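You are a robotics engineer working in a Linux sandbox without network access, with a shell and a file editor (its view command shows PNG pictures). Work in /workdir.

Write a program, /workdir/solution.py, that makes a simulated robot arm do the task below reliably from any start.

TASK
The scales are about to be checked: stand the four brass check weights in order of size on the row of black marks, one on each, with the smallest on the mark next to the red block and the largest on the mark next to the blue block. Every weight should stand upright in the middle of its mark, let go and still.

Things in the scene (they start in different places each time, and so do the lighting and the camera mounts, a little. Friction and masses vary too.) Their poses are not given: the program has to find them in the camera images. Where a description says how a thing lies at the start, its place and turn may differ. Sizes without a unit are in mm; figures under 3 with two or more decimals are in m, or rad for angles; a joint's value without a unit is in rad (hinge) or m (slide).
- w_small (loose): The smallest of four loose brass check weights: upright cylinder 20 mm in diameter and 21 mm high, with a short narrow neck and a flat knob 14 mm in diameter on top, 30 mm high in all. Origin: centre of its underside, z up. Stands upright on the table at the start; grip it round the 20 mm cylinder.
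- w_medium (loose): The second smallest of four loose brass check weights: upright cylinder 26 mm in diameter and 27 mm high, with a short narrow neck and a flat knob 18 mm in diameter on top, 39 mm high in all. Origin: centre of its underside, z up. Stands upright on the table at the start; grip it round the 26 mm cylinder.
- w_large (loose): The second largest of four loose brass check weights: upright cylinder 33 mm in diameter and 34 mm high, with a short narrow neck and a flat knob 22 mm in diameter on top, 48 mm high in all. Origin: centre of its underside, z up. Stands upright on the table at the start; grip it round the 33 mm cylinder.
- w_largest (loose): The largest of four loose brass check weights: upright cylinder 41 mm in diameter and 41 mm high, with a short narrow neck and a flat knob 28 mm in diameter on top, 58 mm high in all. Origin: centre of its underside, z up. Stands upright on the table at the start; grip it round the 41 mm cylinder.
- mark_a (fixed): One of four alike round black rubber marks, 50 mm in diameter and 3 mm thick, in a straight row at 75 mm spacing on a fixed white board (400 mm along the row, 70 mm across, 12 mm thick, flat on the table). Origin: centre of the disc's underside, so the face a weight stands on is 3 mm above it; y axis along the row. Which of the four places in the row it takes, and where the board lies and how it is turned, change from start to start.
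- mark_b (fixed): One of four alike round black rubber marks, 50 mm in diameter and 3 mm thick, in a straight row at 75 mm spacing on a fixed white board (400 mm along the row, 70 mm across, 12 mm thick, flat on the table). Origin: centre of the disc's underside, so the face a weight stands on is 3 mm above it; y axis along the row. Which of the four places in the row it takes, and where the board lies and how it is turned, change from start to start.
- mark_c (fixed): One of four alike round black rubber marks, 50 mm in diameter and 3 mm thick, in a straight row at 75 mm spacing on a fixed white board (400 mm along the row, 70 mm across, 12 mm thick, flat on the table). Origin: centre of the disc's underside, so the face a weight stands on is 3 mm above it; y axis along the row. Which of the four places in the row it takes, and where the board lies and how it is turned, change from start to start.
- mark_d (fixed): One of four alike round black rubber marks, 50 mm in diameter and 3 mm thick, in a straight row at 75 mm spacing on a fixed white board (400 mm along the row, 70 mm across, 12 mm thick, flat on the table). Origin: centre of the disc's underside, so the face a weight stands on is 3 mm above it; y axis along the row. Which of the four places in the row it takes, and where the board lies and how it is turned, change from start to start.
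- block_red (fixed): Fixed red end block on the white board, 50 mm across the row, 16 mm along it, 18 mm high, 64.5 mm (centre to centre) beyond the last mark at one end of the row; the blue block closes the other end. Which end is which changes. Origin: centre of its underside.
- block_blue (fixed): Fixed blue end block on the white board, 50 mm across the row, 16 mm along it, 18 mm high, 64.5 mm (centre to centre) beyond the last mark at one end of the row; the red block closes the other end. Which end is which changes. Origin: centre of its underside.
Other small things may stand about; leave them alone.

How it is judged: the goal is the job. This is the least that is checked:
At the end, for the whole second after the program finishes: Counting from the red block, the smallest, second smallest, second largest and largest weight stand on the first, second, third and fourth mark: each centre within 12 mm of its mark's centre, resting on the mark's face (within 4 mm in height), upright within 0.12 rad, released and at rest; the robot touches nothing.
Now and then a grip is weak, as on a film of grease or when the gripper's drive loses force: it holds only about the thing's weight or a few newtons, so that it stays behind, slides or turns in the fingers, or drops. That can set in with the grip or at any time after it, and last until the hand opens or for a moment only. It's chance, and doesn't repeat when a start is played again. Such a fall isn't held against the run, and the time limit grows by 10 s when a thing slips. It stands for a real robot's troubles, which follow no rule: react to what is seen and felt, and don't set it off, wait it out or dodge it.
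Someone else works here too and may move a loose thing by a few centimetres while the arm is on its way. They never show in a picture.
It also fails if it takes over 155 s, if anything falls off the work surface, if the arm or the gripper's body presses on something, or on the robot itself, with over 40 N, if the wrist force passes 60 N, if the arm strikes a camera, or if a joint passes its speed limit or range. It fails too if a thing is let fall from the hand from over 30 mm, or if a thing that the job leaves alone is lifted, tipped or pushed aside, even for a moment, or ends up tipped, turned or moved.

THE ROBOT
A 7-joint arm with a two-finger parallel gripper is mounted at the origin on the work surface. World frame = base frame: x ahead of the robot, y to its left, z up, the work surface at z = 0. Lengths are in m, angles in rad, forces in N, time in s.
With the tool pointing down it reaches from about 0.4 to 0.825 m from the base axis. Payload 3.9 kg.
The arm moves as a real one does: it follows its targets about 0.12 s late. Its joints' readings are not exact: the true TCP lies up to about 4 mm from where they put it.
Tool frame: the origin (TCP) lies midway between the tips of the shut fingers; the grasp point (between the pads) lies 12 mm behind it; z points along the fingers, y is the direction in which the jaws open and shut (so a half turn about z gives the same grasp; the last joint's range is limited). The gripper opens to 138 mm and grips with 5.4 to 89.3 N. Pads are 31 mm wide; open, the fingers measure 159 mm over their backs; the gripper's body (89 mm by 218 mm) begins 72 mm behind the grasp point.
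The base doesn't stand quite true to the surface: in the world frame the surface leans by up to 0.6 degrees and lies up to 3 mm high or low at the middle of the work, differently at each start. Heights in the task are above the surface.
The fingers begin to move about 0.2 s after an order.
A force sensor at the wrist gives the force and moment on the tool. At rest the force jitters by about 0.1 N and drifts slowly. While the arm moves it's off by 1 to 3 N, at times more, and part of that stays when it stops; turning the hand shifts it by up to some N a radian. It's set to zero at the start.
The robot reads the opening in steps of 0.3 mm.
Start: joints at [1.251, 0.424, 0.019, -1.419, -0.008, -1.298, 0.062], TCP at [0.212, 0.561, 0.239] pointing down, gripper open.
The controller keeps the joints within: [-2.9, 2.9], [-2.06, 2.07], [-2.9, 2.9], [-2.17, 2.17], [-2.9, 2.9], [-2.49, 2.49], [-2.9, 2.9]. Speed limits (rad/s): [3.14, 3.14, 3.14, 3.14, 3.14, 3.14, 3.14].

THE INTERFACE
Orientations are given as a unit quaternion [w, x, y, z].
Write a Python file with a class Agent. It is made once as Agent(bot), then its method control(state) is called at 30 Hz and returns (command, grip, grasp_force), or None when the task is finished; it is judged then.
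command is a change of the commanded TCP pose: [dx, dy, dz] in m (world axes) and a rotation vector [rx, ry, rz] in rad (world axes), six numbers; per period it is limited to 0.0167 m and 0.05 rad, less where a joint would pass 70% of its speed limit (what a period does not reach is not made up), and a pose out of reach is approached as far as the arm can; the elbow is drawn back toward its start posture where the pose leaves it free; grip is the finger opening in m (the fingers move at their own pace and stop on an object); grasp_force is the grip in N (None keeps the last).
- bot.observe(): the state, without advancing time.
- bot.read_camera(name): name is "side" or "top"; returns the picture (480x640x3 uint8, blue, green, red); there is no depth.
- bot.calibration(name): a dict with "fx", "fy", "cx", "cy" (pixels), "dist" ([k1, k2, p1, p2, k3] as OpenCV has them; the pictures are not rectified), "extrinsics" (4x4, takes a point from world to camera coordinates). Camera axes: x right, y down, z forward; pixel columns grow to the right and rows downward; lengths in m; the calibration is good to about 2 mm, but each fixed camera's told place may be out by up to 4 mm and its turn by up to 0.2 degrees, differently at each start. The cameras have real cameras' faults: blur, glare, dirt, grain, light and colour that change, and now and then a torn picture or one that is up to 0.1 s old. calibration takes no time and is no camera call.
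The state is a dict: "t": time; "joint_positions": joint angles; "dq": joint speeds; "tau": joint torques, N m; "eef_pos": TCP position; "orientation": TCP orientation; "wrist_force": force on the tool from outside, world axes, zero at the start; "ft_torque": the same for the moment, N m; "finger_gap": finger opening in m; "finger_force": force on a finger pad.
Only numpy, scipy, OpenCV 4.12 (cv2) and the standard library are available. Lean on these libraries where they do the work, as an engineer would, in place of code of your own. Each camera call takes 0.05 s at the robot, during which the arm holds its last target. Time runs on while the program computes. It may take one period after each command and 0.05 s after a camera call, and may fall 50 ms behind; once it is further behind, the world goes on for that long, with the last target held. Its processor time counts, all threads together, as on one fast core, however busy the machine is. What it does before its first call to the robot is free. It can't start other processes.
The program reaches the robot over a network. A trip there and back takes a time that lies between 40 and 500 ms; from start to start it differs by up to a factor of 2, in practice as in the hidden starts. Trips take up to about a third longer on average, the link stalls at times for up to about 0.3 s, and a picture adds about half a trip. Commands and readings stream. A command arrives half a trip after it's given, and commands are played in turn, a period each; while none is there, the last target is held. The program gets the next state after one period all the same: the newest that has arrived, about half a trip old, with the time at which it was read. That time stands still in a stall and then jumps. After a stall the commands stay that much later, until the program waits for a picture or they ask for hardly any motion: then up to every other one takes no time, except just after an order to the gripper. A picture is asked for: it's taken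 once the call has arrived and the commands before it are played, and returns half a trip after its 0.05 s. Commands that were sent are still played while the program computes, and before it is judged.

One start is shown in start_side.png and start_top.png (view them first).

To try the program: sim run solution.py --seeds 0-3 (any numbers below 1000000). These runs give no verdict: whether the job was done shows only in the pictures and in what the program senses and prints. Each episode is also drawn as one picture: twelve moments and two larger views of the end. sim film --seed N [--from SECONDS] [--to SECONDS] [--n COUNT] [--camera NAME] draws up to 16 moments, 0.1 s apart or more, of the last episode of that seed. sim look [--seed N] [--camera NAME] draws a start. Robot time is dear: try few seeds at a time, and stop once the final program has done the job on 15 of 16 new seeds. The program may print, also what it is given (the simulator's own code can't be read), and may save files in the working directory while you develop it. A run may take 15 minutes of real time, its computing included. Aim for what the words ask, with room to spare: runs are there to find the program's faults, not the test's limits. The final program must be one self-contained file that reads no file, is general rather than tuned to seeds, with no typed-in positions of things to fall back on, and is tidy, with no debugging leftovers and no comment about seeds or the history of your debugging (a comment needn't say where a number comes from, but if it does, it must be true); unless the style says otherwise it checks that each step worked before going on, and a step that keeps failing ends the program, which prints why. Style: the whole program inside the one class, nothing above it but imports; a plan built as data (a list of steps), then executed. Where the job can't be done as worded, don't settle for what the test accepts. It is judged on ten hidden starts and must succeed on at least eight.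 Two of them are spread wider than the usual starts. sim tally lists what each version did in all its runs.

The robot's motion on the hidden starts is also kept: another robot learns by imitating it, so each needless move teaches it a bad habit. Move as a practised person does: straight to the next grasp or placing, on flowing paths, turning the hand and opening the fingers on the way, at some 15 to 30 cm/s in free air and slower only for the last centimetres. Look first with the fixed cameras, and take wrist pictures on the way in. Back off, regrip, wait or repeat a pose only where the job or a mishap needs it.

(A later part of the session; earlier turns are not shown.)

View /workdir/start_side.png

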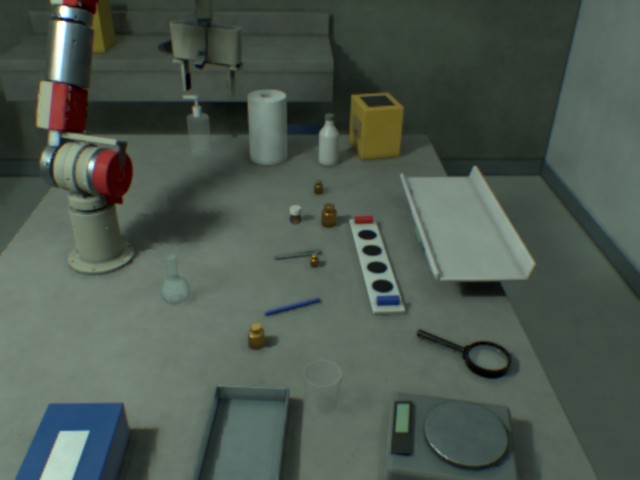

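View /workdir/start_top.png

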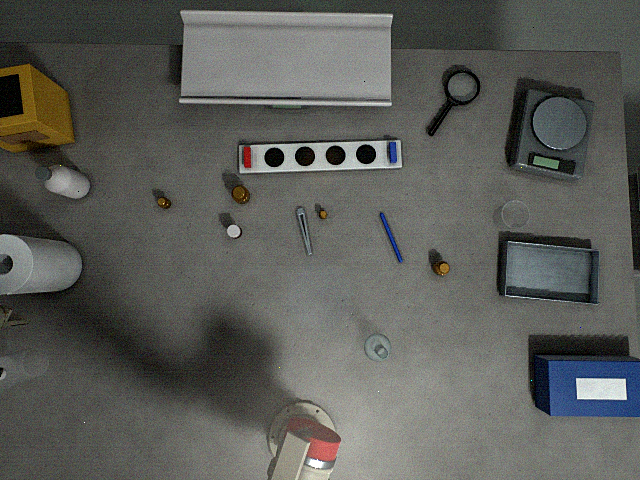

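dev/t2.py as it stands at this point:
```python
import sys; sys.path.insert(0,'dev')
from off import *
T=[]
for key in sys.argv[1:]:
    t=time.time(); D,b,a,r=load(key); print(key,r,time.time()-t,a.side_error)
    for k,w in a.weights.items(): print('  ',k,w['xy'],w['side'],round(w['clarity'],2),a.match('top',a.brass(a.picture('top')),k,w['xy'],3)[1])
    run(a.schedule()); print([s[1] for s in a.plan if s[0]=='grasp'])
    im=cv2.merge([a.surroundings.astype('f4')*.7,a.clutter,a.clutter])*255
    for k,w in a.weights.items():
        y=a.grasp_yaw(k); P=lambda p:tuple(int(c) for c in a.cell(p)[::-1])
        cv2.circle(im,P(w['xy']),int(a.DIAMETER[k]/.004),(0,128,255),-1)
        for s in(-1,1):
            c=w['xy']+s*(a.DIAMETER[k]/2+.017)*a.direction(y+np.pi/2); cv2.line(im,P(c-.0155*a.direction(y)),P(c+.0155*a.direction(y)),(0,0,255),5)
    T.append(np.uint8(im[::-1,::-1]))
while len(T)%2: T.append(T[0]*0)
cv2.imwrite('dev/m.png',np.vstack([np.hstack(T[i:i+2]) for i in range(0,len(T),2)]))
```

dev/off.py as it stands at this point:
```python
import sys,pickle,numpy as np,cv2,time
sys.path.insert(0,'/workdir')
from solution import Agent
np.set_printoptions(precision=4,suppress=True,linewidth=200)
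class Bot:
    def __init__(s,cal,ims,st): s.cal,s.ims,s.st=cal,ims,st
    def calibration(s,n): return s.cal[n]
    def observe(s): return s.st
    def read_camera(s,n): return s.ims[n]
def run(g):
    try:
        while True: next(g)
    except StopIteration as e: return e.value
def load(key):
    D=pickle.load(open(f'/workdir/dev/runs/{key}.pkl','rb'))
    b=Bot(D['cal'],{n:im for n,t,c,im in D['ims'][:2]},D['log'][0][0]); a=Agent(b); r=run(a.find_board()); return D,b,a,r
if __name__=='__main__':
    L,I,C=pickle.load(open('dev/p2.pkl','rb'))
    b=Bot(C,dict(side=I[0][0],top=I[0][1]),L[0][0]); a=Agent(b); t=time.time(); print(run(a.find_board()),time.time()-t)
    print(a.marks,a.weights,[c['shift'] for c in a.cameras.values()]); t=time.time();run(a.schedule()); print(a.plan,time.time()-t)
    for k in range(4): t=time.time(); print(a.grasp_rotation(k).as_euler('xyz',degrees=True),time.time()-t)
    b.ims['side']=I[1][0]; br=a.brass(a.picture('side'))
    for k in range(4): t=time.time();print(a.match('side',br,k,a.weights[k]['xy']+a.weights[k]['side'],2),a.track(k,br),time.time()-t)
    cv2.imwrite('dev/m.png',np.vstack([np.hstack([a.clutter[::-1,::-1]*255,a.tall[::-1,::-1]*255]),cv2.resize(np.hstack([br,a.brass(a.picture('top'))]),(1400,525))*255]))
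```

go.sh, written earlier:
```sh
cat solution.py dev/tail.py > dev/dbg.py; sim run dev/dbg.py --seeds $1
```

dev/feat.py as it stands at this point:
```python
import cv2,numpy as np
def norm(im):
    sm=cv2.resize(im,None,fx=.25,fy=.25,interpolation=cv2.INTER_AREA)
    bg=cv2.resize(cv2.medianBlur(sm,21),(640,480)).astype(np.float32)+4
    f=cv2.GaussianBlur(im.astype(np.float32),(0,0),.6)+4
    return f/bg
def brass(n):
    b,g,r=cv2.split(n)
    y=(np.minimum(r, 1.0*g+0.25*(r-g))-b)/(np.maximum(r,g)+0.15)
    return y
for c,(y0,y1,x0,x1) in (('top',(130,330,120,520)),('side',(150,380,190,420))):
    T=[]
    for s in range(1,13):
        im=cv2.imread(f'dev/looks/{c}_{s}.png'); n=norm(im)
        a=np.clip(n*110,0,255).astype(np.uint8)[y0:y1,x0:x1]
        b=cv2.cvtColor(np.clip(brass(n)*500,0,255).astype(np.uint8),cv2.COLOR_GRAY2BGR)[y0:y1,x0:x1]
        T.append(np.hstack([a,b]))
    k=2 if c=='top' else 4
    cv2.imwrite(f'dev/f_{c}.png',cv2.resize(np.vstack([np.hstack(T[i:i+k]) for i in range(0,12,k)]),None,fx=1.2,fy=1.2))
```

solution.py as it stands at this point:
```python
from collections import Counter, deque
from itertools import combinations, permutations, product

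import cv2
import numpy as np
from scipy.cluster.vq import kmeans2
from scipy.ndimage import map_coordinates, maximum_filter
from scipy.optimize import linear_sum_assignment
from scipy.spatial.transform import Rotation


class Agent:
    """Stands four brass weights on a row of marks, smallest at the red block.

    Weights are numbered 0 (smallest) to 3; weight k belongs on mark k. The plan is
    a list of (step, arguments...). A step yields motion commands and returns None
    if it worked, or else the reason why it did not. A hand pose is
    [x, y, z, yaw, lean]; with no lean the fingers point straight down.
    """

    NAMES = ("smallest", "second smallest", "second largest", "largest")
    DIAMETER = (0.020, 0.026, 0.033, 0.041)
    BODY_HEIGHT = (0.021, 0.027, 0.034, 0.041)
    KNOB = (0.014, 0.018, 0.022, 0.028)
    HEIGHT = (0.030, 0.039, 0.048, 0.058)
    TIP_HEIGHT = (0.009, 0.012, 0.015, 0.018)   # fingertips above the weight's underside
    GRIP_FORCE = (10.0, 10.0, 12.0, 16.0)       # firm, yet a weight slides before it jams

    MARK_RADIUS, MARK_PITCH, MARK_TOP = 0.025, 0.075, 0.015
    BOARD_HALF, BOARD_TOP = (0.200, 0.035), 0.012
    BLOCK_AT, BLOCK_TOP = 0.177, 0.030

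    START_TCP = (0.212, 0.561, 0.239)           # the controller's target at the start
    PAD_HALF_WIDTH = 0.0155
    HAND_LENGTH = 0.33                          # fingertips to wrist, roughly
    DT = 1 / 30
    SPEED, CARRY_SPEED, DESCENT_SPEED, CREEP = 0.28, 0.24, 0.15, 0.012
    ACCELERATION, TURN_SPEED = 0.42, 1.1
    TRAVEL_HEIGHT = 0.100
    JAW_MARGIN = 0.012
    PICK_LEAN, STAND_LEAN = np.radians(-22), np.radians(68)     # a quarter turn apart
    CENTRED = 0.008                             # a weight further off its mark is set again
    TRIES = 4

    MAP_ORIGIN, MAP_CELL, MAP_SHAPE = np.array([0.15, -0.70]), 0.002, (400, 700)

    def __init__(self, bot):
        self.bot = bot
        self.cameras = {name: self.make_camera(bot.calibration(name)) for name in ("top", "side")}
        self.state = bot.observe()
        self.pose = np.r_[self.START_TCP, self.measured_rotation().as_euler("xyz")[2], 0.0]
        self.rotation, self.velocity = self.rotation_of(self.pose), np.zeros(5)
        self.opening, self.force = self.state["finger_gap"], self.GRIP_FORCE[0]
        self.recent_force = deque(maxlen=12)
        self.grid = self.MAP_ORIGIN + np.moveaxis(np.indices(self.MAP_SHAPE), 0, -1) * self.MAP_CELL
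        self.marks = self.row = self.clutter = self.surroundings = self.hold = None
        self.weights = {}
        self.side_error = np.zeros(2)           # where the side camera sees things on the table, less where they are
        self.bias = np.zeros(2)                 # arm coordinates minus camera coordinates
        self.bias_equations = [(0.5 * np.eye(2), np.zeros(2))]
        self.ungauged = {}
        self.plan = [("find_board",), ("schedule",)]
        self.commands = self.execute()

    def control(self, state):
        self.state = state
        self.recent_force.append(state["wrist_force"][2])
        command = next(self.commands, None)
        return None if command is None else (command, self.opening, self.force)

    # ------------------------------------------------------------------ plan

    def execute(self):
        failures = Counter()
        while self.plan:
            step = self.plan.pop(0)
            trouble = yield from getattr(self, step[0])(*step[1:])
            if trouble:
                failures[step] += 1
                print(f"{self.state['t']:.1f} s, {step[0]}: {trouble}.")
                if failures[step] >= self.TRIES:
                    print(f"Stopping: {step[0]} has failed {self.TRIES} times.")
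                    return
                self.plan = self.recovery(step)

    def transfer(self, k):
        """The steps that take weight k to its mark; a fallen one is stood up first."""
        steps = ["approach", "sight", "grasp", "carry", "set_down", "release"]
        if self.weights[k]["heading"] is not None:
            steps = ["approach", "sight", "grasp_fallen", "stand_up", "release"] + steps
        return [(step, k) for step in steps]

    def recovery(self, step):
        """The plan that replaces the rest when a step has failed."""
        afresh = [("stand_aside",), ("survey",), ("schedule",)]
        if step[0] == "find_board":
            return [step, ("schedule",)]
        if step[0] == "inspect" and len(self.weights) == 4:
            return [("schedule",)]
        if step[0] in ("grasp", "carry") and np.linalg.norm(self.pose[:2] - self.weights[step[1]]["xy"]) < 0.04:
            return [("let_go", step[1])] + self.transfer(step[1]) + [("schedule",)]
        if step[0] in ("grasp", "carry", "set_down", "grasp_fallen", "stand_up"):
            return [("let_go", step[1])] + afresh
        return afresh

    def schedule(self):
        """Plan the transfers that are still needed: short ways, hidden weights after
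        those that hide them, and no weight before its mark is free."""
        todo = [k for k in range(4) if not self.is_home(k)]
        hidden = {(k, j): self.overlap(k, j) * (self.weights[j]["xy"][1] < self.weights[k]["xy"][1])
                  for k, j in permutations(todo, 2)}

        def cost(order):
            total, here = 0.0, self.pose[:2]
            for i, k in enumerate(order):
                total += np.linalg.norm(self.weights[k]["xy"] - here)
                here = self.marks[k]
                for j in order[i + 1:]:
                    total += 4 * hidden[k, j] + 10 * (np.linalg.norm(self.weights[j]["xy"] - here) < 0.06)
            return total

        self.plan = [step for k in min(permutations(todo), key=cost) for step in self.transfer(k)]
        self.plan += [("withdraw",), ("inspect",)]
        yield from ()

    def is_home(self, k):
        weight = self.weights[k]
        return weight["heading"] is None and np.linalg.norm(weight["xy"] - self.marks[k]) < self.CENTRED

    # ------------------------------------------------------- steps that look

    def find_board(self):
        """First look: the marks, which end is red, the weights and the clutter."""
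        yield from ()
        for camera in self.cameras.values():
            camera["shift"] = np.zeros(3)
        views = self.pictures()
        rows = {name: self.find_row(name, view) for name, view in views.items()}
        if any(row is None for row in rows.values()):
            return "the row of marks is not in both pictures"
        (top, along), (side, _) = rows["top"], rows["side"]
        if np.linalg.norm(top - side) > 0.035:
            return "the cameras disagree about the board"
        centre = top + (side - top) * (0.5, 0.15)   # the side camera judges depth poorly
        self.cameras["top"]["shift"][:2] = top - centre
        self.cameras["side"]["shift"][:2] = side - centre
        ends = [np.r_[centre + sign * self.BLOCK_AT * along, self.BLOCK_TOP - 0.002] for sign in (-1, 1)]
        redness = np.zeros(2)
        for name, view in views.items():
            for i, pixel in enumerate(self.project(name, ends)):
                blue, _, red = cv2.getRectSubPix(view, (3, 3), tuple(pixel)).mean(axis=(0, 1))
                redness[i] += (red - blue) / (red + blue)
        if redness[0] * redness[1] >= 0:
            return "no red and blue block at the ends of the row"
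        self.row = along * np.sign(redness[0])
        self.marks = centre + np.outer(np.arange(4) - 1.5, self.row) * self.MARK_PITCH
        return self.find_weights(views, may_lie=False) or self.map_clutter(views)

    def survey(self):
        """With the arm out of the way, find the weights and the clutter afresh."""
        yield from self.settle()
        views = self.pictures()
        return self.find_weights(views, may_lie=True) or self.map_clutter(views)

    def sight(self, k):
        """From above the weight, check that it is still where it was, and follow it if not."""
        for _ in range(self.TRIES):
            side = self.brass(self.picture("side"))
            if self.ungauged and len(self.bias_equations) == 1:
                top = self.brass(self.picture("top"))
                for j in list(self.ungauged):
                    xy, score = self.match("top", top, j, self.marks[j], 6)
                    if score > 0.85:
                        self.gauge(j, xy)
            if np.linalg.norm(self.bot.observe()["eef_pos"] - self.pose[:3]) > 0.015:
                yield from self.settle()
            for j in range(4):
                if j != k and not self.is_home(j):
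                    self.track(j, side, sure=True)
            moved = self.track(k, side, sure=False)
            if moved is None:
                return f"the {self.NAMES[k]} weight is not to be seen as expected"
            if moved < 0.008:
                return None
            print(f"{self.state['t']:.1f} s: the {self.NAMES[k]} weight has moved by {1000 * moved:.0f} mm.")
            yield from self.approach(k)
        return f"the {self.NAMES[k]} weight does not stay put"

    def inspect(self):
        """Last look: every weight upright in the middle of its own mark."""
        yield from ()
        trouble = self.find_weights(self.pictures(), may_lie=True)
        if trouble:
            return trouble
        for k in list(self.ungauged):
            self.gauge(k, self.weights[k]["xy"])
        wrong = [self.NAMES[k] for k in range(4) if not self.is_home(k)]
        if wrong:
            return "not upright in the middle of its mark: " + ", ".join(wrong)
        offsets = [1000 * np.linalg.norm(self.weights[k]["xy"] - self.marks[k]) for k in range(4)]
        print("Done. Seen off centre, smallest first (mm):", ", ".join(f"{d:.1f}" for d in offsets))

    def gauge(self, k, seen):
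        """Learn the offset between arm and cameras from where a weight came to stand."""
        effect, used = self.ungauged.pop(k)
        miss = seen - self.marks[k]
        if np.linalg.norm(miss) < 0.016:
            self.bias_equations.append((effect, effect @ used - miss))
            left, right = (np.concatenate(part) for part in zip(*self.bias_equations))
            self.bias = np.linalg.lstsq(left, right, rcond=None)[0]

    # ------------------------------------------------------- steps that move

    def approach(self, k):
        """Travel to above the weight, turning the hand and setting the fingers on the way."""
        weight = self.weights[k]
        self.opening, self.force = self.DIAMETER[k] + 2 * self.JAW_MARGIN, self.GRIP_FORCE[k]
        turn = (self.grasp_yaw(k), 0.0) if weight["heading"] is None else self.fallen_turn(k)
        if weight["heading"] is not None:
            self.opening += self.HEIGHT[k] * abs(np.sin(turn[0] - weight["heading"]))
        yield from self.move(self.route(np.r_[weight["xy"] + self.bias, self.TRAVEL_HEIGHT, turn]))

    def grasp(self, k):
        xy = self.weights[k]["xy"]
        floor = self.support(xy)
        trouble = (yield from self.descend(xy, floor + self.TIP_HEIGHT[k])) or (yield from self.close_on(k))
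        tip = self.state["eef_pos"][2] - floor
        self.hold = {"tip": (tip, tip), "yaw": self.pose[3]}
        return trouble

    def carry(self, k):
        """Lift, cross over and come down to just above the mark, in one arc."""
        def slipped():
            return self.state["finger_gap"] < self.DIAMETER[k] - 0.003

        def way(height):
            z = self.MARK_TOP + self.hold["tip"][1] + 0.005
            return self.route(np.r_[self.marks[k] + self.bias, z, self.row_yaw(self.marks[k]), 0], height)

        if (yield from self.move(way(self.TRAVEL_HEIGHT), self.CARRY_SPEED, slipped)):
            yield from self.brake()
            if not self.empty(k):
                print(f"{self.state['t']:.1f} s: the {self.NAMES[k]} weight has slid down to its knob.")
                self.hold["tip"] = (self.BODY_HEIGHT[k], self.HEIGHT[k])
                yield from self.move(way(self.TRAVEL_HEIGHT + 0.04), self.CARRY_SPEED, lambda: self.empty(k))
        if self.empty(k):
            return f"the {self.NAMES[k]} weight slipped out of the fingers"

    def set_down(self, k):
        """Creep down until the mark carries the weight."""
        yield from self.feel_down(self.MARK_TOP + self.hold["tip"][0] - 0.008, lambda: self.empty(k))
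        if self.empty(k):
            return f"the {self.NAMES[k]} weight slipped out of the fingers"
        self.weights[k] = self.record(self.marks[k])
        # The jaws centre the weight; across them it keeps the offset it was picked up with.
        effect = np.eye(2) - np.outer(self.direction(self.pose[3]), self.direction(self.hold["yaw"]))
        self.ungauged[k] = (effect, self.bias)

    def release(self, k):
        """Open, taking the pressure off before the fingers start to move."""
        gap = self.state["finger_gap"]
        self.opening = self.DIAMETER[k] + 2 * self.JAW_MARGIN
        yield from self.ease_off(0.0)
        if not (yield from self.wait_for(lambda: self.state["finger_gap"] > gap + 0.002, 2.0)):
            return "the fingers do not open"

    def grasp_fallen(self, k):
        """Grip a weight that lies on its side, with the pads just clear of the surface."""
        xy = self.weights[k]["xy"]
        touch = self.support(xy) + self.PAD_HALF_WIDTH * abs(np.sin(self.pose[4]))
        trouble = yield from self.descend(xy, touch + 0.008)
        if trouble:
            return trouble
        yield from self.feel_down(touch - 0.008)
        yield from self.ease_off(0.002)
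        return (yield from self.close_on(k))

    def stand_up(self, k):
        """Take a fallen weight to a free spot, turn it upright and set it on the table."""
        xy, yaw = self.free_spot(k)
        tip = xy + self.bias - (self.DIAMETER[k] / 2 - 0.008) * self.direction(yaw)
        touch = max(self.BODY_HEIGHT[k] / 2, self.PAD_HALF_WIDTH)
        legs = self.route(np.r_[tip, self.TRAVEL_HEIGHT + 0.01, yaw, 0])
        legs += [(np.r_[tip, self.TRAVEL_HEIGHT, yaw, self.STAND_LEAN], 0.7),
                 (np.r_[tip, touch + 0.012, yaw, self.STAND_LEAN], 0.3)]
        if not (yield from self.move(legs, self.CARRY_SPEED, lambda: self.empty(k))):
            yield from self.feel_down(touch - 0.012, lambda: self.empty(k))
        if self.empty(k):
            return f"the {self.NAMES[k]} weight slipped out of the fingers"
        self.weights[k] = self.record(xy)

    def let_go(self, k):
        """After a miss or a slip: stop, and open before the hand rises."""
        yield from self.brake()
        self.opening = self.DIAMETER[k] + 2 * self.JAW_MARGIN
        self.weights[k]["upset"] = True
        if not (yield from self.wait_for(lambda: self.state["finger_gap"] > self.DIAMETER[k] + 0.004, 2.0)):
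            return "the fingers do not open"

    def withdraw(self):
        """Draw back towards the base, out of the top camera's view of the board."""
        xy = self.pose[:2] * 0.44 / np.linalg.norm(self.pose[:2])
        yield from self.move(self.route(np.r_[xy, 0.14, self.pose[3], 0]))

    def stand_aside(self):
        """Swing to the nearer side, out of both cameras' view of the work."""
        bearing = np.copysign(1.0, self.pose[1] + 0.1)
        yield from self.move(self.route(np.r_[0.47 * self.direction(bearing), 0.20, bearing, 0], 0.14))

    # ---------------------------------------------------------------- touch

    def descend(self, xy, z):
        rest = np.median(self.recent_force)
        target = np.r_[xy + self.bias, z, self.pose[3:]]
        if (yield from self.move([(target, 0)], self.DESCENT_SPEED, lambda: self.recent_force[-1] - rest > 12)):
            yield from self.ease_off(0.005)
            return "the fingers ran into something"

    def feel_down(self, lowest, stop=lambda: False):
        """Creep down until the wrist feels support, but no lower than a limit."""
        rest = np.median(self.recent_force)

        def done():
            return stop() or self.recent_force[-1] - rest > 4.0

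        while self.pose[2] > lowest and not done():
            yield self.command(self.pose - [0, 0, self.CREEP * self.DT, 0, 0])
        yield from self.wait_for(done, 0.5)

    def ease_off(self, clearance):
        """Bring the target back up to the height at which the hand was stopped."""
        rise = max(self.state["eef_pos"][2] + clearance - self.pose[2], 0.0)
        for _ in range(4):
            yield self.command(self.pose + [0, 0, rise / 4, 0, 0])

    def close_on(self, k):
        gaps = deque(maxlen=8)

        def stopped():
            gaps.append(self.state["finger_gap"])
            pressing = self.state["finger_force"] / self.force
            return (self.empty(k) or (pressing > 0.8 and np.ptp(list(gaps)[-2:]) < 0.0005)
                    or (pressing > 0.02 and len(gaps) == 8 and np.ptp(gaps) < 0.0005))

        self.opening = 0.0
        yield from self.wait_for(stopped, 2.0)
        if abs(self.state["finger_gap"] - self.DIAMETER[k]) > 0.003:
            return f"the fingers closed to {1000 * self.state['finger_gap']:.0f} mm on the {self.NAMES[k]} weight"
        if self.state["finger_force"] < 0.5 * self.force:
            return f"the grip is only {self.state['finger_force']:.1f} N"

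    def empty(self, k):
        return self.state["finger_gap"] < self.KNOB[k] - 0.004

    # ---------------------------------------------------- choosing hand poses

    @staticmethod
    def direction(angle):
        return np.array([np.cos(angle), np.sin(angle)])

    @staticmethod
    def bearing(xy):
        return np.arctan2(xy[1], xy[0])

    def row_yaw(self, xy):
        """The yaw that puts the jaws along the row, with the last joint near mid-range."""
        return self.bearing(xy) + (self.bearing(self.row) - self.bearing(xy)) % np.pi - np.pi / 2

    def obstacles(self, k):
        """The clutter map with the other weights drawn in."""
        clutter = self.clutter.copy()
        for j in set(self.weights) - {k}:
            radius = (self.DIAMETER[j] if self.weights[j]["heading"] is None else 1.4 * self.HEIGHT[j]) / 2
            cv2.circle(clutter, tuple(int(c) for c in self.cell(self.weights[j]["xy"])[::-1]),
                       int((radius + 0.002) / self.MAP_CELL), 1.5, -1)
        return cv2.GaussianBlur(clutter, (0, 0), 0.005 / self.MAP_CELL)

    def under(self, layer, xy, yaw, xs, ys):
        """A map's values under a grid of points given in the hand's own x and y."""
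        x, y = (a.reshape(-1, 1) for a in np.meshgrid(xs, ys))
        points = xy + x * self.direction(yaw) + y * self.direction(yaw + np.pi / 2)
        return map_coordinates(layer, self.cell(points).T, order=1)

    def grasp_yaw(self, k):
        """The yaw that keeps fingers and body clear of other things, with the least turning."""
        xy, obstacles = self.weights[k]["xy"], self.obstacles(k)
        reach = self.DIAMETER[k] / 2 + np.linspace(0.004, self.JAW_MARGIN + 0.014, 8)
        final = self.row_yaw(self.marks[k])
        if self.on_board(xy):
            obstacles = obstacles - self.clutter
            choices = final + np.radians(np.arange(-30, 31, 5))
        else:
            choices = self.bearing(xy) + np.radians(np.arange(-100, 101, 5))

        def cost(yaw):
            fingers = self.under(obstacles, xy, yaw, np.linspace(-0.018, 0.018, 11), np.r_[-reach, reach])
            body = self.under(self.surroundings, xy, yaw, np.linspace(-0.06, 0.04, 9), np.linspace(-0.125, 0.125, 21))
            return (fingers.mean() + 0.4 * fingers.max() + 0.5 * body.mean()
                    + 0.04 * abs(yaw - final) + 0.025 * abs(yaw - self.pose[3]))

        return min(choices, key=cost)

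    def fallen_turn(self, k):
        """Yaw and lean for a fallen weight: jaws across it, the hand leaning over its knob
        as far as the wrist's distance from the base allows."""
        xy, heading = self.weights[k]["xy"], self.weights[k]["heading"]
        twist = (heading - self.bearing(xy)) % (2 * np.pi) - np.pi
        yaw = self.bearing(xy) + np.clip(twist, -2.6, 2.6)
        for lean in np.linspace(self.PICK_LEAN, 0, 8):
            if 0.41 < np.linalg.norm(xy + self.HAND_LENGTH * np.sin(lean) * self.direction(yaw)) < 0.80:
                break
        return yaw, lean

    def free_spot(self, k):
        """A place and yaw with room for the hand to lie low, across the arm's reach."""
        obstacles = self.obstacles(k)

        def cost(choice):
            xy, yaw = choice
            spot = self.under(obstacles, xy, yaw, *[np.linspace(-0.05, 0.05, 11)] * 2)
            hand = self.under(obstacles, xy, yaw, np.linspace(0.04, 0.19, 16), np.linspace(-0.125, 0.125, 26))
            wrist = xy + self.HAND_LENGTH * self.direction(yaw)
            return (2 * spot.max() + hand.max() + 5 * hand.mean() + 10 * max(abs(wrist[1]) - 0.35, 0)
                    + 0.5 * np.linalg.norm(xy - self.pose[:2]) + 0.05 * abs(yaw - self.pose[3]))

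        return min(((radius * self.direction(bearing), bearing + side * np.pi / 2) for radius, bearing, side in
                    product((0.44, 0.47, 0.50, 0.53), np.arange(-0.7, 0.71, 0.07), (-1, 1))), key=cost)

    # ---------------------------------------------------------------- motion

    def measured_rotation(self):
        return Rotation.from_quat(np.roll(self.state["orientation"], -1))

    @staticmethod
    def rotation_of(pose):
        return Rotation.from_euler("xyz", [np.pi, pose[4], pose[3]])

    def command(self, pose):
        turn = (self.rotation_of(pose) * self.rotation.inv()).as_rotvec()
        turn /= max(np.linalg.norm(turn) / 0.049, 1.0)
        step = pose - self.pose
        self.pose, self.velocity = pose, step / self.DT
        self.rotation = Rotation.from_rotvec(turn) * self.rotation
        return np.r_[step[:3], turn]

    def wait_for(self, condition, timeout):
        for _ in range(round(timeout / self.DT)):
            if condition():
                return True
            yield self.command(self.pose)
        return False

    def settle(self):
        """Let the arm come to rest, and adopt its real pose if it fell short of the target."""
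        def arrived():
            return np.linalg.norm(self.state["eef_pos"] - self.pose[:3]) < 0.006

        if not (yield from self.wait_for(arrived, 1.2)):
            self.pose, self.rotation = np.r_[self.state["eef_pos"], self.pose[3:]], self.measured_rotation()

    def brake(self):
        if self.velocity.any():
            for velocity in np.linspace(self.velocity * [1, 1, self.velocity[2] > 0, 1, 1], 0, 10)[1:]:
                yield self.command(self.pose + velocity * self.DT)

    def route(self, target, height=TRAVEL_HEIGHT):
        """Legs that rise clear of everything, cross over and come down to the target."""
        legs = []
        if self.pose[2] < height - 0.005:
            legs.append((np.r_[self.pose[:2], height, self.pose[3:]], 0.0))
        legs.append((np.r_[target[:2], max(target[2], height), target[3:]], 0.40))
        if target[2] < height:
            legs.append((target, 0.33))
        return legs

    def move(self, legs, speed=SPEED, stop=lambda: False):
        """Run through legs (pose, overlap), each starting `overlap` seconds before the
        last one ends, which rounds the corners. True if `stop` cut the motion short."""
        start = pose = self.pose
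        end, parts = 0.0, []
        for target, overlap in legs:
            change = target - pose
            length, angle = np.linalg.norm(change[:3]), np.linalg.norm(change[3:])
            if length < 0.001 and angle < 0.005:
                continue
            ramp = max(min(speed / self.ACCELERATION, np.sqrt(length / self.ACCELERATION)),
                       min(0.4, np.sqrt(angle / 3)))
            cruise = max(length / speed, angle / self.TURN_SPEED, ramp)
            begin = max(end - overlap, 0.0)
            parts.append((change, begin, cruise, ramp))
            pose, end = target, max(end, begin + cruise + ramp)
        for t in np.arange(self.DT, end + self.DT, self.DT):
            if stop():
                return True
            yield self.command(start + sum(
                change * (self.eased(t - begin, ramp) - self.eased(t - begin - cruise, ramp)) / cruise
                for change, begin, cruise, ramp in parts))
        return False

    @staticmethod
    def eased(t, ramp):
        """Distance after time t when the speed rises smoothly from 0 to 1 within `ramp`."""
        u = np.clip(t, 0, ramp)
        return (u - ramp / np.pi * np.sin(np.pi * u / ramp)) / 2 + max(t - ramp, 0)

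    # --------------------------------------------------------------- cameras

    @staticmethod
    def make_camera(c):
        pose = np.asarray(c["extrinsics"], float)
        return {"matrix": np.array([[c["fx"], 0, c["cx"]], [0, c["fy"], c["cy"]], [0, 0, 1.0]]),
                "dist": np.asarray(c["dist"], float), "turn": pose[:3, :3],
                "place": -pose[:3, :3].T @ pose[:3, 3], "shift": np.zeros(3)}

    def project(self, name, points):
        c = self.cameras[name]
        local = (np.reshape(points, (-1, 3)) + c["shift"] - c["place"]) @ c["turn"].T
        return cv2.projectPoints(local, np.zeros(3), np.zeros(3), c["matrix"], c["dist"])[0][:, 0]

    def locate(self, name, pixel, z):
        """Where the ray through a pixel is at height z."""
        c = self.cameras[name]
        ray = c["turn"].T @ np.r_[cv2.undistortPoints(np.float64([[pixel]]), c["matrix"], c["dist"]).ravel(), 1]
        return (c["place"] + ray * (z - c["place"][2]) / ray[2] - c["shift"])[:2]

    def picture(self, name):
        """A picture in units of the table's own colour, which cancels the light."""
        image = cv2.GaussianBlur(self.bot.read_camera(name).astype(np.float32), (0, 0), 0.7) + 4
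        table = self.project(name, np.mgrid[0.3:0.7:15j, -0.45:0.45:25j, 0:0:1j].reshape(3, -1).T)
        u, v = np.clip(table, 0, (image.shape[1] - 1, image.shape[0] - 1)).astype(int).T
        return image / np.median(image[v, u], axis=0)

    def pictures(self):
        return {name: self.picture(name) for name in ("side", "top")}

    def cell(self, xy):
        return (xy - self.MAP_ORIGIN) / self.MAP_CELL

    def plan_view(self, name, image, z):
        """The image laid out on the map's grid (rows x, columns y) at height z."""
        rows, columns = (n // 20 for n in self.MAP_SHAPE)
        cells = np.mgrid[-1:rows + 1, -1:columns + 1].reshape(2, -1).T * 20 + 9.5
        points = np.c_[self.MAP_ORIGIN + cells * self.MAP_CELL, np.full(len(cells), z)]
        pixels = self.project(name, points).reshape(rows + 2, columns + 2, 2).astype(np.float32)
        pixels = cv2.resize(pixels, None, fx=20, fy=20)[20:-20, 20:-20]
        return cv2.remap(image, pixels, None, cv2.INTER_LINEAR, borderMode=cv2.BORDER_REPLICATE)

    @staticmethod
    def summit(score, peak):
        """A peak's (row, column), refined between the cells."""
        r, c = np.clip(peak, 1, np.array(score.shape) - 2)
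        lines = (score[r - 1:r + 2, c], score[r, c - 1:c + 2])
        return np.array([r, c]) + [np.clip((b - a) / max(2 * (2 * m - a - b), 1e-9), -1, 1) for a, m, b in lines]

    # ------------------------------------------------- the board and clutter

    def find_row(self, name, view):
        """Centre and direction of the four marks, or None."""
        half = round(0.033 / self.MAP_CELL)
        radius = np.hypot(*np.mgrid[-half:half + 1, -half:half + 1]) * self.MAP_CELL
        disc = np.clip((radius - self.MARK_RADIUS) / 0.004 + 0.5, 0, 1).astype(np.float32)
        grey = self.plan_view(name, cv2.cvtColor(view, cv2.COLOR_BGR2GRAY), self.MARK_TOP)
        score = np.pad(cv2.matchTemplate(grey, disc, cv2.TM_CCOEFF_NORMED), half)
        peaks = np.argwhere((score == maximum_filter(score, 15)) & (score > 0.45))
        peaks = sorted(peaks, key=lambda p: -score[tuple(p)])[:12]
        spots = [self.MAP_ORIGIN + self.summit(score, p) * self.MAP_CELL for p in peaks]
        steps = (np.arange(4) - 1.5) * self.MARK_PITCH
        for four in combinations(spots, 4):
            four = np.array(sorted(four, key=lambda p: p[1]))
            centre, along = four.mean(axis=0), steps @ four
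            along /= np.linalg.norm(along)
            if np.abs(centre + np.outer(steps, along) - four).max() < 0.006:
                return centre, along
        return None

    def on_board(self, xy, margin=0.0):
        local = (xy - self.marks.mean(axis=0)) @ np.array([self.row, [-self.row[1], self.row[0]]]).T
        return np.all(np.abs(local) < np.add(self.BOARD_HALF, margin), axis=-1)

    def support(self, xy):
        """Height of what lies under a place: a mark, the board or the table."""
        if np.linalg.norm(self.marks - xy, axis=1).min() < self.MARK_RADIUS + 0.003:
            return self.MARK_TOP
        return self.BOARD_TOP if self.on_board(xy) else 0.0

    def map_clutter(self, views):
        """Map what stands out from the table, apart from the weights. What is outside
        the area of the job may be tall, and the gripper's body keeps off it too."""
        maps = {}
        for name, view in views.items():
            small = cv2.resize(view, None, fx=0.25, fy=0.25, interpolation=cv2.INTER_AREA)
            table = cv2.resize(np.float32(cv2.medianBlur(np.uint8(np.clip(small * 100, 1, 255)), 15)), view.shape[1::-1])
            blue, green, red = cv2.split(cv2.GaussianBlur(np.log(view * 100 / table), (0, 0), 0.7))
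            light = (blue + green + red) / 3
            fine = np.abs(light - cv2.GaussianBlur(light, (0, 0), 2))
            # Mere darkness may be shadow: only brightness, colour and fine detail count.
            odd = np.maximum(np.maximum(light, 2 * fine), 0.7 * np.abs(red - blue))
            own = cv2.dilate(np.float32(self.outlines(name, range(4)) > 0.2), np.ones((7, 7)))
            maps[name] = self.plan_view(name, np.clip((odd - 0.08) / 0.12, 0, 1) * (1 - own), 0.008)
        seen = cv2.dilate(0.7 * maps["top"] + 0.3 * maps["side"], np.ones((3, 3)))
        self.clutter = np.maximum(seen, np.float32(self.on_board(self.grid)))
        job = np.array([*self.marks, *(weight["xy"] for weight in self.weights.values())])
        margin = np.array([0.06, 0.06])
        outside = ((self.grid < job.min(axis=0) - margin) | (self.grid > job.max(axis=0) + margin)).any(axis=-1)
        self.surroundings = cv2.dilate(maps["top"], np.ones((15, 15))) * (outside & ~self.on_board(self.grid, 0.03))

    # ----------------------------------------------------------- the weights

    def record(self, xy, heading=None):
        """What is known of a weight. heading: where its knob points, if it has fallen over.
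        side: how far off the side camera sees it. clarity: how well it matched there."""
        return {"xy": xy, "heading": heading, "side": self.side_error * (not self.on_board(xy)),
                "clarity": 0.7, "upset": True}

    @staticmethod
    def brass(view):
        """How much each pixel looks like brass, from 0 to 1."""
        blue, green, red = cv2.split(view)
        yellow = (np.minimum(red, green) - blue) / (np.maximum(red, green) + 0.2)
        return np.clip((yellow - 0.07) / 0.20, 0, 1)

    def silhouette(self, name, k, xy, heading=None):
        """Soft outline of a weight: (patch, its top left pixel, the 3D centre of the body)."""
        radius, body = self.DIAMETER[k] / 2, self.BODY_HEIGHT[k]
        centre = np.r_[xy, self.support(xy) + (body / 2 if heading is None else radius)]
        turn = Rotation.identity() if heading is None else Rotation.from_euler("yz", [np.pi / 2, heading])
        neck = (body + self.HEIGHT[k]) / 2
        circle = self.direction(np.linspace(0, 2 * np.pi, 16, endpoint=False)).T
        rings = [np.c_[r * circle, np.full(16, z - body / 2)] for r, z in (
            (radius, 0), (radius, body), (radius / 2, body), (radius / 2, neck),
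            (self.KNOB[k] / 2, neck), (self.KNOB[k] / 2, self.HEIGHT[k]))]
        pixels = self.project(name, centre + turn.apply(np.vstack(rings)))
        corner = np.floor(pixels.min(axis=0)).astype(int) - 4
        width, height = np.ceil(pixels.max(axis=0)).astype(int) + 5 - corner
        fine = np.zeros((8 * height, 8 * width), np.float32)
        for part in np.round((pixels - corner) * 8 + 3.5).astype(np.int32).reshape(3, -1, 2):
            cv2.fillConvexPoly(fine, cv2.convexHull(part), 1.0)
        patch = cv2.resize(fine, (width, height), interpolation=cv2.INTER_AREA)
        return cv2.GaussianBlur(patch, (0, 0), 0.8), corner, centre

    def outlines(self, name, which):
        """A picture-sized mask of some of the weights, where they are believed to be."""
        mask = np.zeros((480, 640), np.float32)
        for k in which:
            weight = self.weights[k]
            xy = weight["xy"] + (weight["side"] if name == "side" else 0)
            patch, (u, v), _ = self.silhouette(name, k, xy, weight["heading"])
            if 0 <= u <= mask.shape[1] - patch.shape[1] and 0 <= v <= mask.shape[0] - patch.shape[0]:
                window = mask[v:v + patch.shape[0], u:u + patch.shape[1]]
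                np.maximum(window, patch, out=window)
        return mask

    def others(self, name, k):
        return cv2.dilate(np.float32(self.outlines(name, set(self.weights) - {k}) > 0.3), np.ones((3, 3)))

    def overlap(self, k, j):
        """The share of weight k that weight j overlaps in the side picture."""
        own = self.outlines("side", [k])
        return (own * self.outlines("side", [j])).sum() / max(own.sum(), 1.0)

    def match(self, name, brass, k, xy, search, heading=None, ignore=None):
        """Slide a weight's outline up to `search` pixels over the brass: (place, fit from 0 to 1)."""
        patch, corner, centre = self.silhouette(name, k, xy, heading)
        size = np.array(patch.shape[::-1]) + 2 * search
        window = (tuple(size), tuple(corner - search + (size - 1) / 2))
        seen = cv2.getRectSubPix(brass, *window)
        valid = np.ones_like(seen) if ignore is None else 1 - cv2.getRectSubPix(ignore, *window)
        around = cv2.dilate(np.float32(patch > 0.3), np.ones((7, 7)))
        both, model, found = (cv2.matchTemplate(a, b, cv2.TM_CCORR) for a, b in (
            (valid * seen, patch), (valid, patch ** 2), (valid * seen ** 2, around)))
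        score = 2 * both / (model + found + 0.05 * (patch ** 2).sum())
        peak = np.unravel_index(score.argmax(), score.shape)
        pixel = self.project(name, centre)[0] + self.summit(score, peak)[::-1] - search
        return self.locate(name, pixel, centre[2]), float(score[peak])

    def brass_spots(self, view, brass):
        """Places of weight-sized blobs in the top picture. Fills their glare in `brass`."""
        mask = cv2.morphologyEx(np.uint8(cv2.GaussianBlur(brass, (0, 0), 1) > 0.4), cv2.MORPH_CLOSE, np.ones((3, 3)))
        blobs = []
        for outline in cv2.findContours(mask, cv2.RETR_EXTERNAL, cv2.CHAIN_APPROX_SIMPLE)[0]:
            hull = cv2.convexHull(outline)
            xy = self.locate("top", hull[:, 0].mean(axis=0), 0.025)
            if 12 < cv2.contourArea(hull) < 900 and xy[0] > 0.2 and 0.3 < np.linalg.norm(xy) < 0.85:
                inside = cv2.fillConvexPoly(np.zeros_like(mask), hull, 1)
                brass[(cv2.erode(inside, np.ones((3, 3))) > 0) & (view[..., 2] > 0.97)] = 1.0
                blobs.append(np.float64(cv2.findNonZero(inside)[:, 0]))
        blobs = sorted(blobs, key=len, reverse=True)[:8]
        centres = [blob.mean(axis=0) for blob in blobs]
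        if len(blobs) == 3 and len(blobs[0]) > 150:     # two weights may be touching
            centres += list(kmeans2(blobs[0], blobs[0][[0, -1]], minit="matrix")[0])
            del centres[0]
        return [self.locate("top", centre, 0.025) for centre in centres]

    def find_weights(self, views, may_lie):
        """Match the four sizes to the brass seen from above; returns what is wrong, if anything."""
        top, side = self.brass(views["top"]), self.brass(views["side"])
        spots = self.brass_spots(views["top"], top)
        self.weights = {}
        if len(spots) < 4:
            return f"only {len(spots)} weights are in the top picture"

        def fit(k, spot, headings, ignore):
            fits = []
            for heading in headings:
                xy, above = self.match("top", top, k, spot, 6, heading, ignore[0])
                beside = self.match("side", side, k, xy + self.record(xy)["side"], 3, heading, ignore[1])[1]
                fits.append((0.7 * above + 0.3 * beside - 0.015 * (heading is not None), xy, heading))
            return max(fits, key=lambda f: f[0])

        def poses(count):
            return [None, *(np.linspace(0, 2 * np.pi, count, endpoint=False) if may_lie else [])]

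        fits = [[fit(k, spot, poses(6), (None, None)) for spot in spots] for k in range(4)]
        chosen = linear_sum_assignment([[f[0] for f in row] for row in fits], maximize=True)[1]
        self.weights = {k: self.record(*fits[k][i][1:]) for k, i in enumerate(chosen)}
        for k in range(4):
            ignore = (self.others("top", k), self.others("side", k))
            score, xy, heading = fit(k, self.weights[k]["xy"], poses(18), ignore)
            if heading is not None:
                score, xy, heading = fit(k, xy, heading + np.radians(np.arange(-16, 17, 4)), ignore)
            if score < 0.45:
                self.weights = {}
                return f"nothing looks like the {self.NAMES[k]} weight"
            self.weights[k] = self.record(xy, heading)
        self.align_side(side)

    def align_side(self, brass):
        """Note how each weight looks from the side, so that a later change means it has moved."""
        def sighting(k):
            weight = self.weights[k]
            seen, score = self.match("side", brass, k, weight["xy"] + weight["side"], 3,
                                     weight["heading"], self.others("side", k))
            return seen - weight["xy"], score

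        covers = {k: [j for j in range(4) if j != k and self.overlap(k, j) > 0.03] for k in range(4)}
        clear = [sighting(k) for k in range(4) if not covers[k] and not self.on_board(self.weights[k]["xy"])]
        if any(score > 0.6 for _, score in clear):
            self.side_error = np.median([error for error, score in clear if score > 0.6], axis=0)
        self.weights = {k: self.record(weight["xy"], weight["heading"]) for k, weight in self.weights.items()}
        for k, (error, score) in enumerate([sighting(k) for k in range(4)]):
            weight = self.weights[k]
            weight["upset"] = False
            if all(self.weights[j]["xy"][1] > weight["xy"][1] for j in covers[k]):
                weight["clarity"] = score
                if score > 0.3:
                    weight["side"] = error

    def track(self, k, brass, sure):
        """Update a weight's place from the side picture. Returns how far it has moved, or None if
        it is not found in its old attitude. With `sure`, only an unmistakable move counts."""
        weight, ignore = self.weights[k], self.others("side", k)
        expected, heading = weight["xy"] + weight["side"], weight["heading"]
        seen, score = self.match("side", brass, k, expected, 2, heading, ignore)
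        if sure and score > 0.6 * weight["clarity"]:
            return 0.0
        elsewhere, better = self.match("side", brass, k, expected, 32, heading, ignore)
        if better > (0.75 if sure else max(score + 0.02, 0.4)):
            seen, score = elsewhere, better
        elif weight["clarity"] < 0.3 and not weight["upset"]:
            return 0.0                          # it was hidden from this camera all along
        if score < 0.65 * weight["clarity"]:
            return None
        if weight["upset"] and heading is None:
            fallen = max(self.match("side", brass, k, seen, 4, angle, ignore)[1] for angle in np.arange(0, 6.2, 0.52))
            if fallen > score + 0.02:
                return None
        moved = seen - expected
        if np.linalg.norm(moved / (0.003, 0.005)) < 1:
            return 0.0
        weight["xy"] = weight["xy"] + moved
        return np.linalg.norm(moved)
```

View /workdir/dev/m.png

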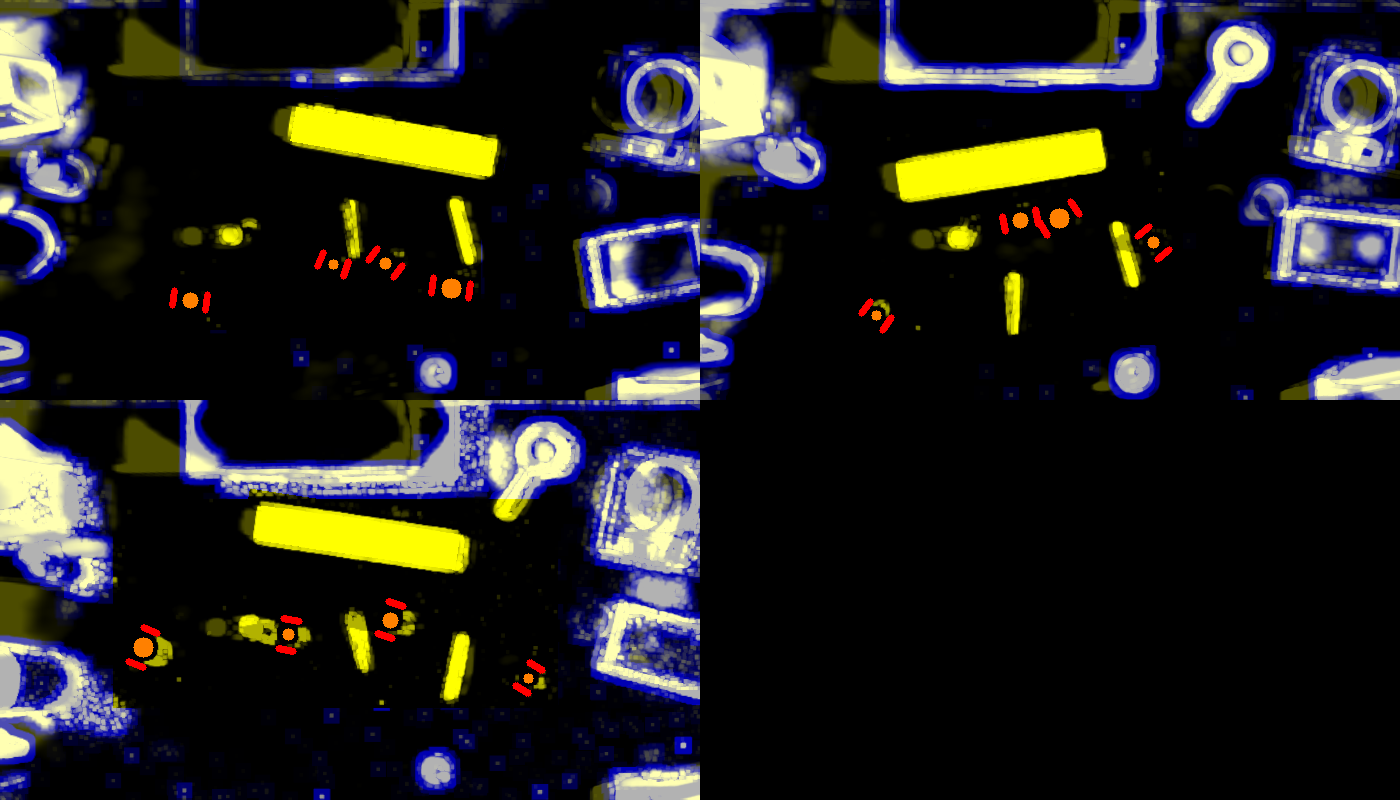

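```bash
cd /workdir; python3 - <<'E'
s=open('solution.py').read()
s=s.replace("cv2.GaussianBlur(np.log(view * 100 / table), (0, 0), 0.7)","cv2.GaussianBlur(view * 100 / table - 1, (0, 0), 0.7)")
s=s.replace('self.side_error * (not self.on_board(xy)),\n                "clarity"','self.side_error, "clarity"')
s=s.replace('xy + self.record(xy)["side"]','xy + self.side_error')
s=s.replace(' if not covers[k] and not self.on_board(self.weights[k]["xy"])]',' if not covers[k]]')
s=s.replace("sees things on the table, less","sees weights, less")
s=s.replace("        return cv2.GaussianBlur(clutter, (0, 0), 0.005 / self.MAP_CELL)","        return sum(share * cv2.GaussianBlur(clutter, (0, 0), spread / self.MAP_CELL)\n                   for share, spread in ((0.6, 0.004), (0.6, 0.010)))")
s=s.replace("obstacles = obstacles - self.clutter\n","obstacles = np.maximum(obstacles - 1.2, 0)\n")
open('solution.py','w').write(s)
E
python3 - <<'E'
s=open('/workdir/solution.py').read()
s=s.replace("""        if self.on_board(xy):
            obstacles = np.maximum(obstacles - 1.2, 0)
            choices = final + np.radians(np.arange(-30, 31, 5))
        else:
            choices = self.bearing(xy) + np.radians(np.arange(-100, 101, 5))
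""","""        choices = self.bearing(xy) + np.radians(np.arange(-100, 101, 5))
""")
s=s.replace("""        clutter = self.clutter.copy()
""","""        clutter = self.clutter * ~(self.on_board(self.weights[k]["xy"]) & self.on_board(self.grid, 0.015))
""").replace('"""The clutter map with the other weights drawn in."""','"""What is in the way of weight k: clutter, the other weights, and the board unless it is on it."""')
s=s.replace("""        xy, obstacles = self.weights[k]["xy"], self.obstacles(k)
        reach""","""        xy = self.weights[k]["xy"]
        obstacles = self.obstacles(k, board=not self.on_board(xy))
        reach""")
s=s.replace("def obstacles(self, k):","def obstacles(self, k, board):").replace("obstacles = self.obstacles(k)\n","obstacles = self.obstacles(k, board=True)\n")
s=s.replace('''        clutter = self.clutter * ~(self.on_board(self.weights[k]["xy"]) & self.on_board(self.grid, 0.015))
''','''        clutter = (self.clutter + self.board if board else self.clutter).copy()
''').replace("and the board unless it is on it","and if asked the board")
s=s.replace("""        self.clutter = np.maximum(seen, np.float32(self.on_board(self.grid)))
""","""        self.board = np.float32(self.on_board(self.grid, 0.004))
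        self.clutter = seen * (1 - self.board)
        for end in (-1, 1):
            block = self.marks.mean(axis=0) + end * self.BLOCK_AT * self.row
            self.clutter[self.within(self.grid, block, self.BLOCK_HALF)] = 1.0
""")
s=s.replace("""    def on_board(self, xy, margin=0.0):
        local = (xy - self.marks.mean(axis=0)) @ np.array([self.row, [-self.row[1], self.row[0]]]).T
        return np.all(np.abs(local) < np.add(self.BOARD_HALF, margin), axis=-1)
""","""    def within(self, xy, centre, half):
        \"\"\"Whether places lie in a rectangle that is squared up with the row.\"\"\"
        offset = xy - centre
        return (np.abs(offset @ self.row) < half[0]) & (np.abs(offset @ (-self.row[1], self.row[0])) < half[1])

    def on_board(self, xy, margin=0.0):
        return self.within(xy, self.marks.mean(axis=0), np.add(self.BOARD_HALF, margin))
""")
s=s.replace("BLOCK_AT, BLOCK_TOP = 0.177, 0.030","BLOCK_AT, BLOCK_HALF, BLOCK_TOP = 0.177, (0.008, 0.025), 0.030")
s=s.replace("self.marks = self.row = self.clutter","self.marks = self.row = self.board = self.clutter")
s=s.replace("""        margin = np.array([0.06, 0.06])
        outside = ((self.grid < job.min(axis=0) - margin) | (self.grid > job.max(axis=0) + margin)).any(axis=-1)
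""","""        outside = ((self.grid < job.min(axis=0) - 0.06) | (self.grid > job.max(axis=0) + 0.06)).any(axis=-1)
""")
open('/workdir/solution.py','w').write(s)
E
python3 dev/t2.py 56312 59320 55716 >/dev/null; python3 - <<'E'
import sys; sys.path.insert(0,'dev')
from off import *
D,b,a,r=load('56312'); T=[]
for s in range(1,25):
    b.ims={c:cv2.imread(f'dev/looks/{c}_{s}.png') for c in('top','side')}
    v=a.pictures(); rows=[a.find_row(c,v[c]) for c in v]
    a.marks=rows[1][0]+np.outer(np.arange(4)-1.5,rows[1][1])*.075; a.row=rows[1][1]
    br=a.brass(v['top']); sp=a.brass_spots(v['top'],br)
    M=np.array([[a.match('top',br,k,p,6)[1] for p in sp] for k in range(4)])
    from scipy.optimize import linear_sum_assignment as L
    c=L(M,maximize=True)[1]
    print(s,[r is not None for r in rows],len(sp),M[range(4),c].round(2),M[:,c].argmax(0))
E
bash dev/go.sh 1-4
```

View /workdir/dev/m.png

```text
1 [True, True] 4 [0.91 0.92 0.91 0.91] [0 1 1 2]
2 [True, True] 5 [0.94 0.93 0.96 0.95] [0 1 2 3]
3 [True, True] 5 [0.93 0.93 0.94 0.93] [0 1 2 3]
4 [True, True] 4 [0.94 0.94 0.96 0.94] [0 1 2 3]
5 [True, True] 4 [0.91 0.94 0.94 0.88] [0 1 2 2]
6 [True, True] 5 [0.92 0.94 0.96 0.94] [0 1 2 3]
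7 [True, True] 4 [0.95 0.95 0.96 0.95] [0 1 2 3]
8 [True, True] 5 [0.93 0.95 0.96 0.96] [0 1 2 3]
9 [True, True] 4 [0.9  0.95 0.93 0.9 ] [0 1 2 2]
10 [True, True] 4 [0.93 0.94 0.96 0.95] [0 1 2 3]
11 [True, True] 4 [0.91 0.91 0.89 0.86] [0 0 1 2]
12 [True, True] 4 [0.94 0.95 0.95 0.77] [0 1 2 2]
13 [True, True] 5 [0.94 0.93 0.95 0.94] [0 1 2 3]
14 [True, True] 4 [0.93 0.93 0.94 0.95] [0 1 2 3]
15 [True, True] 4 [0.93 0.95 0.96 0.94] [0 1 2 3]
16 [True, True] 4 [0.94 0.94 0.96 0.8 ] [0 1 2 2]
17 [True, True] 4 [0.92 0.89 0.94 0.96] [0 0 2 3]
18 [False, True] 4 [0.93 0.93 0.94 0.94] [0 1 2 3]
19 [True, True] 4 [0.94 0.94 0.95 0.96] [0 1 2 3]
20 [True, True] 4 [0.91 0.93 0.95 0.93] [0 1 2 3]
21 [True, True] 4 [0.94 0.95 0.96 0.95] [0 1 2 3]
22 [True, True] 4 [0.93 0.95 0.96 0.96] [0 1 2 3]
23 [True, True] 5 [0.93 0.95 0.95 0.96] [0 1 2 3]
24 [True, True] 7 [0.95 0.95 0.96 0.96] [0 1 2 3]
seed 1: ran (39.18 s, 1.65 s of it while the program computed)
  peaks (forces smoothed over 0.04 s; joint_speed as a share of its limit): {'wrist_N': 19.17, 'joint_speed': 0.28}
  printed:
    Done. Seen off centre, smallest first (mm): 5.0, 0.8, 2.3, 1.3
    key 59320 err [[2.3, 4.4], [-0.0, 0.8], [2.2, 0.4], [-1.0, -0.8]] bias [ 0.1469 -3.2297]
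seed 2: ran (41.39 s, 1.24 s of it while the program computed)
  peaks (forces smoothed over 0.04 s; joint_speed as a share of its limit): {'wrist_N': 19.92, 'joint_speed': 0.39}; upsets: ['w_small was moved 19 mm at 11.4 s']
  printed:
    12.3 s: the smallest weight has moved by 19 mm.
    Done. Seen off centre, smallest first (mm): 3.1, 2.6, 1.6, 2.6
    key 55716 err [[2.1, 2.3], [2.5, 0.7], [1.3, -1.0], [0.9, 2.5]] bias [-3.2393 -1.6771]
seed 3: ran (47.65 s, 2.84 s of it while the program computed)
  peaks (forces smoothed over 0.04 s; joint_speed as a share of its limit): {'wrist_N': 21.87, 'joint_speed': 0.39}; upsets: ['w_small was moved 25 mm at 2.0 s']
  printed:
    2.9 s: the smallest weight has moved by 18 mm.
    34.3 s, inspect: not upright in the middle of its mark: smallest.
    Done. Seen off centre, smallest first (mm): 1.3, 0.8, 0.7, 6.4
    key 25754 err [[1.3, 0.1], [0.2, 0.8], [-0.4, 0.5], [-6.4, 0.8]] bias [-3.1711  3.9211]
seed 4: ran (37.38 s, 1.23 s of it while the program computed)
  peaks (forces smoothed over 0.04 s; joint_speed as a share of its limit): {'wrist_N': 24.85, 'joint_speed': 0.26}
  printed:
    Done. Seen off centre, smallest first (mm): 2.4, 2.6, 1.1, 4.2
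    key 62150 err [[-1.0, -2.2], [0.9, -2.4], [-1.1, 0.3], [1.9, -3.7]] bias [0.9717 1.3879]
seed 1 drawn, picture: /workdir/pics/film_9_1.png
seed 2 drawn, picture: /workdir/pics/film_9_2.png
seed 3 drawn, picture: /workdir/pics/film_9_3.png
seed 4 drawn, picture: /workdir/pics/film_9_4.png
4 run
```

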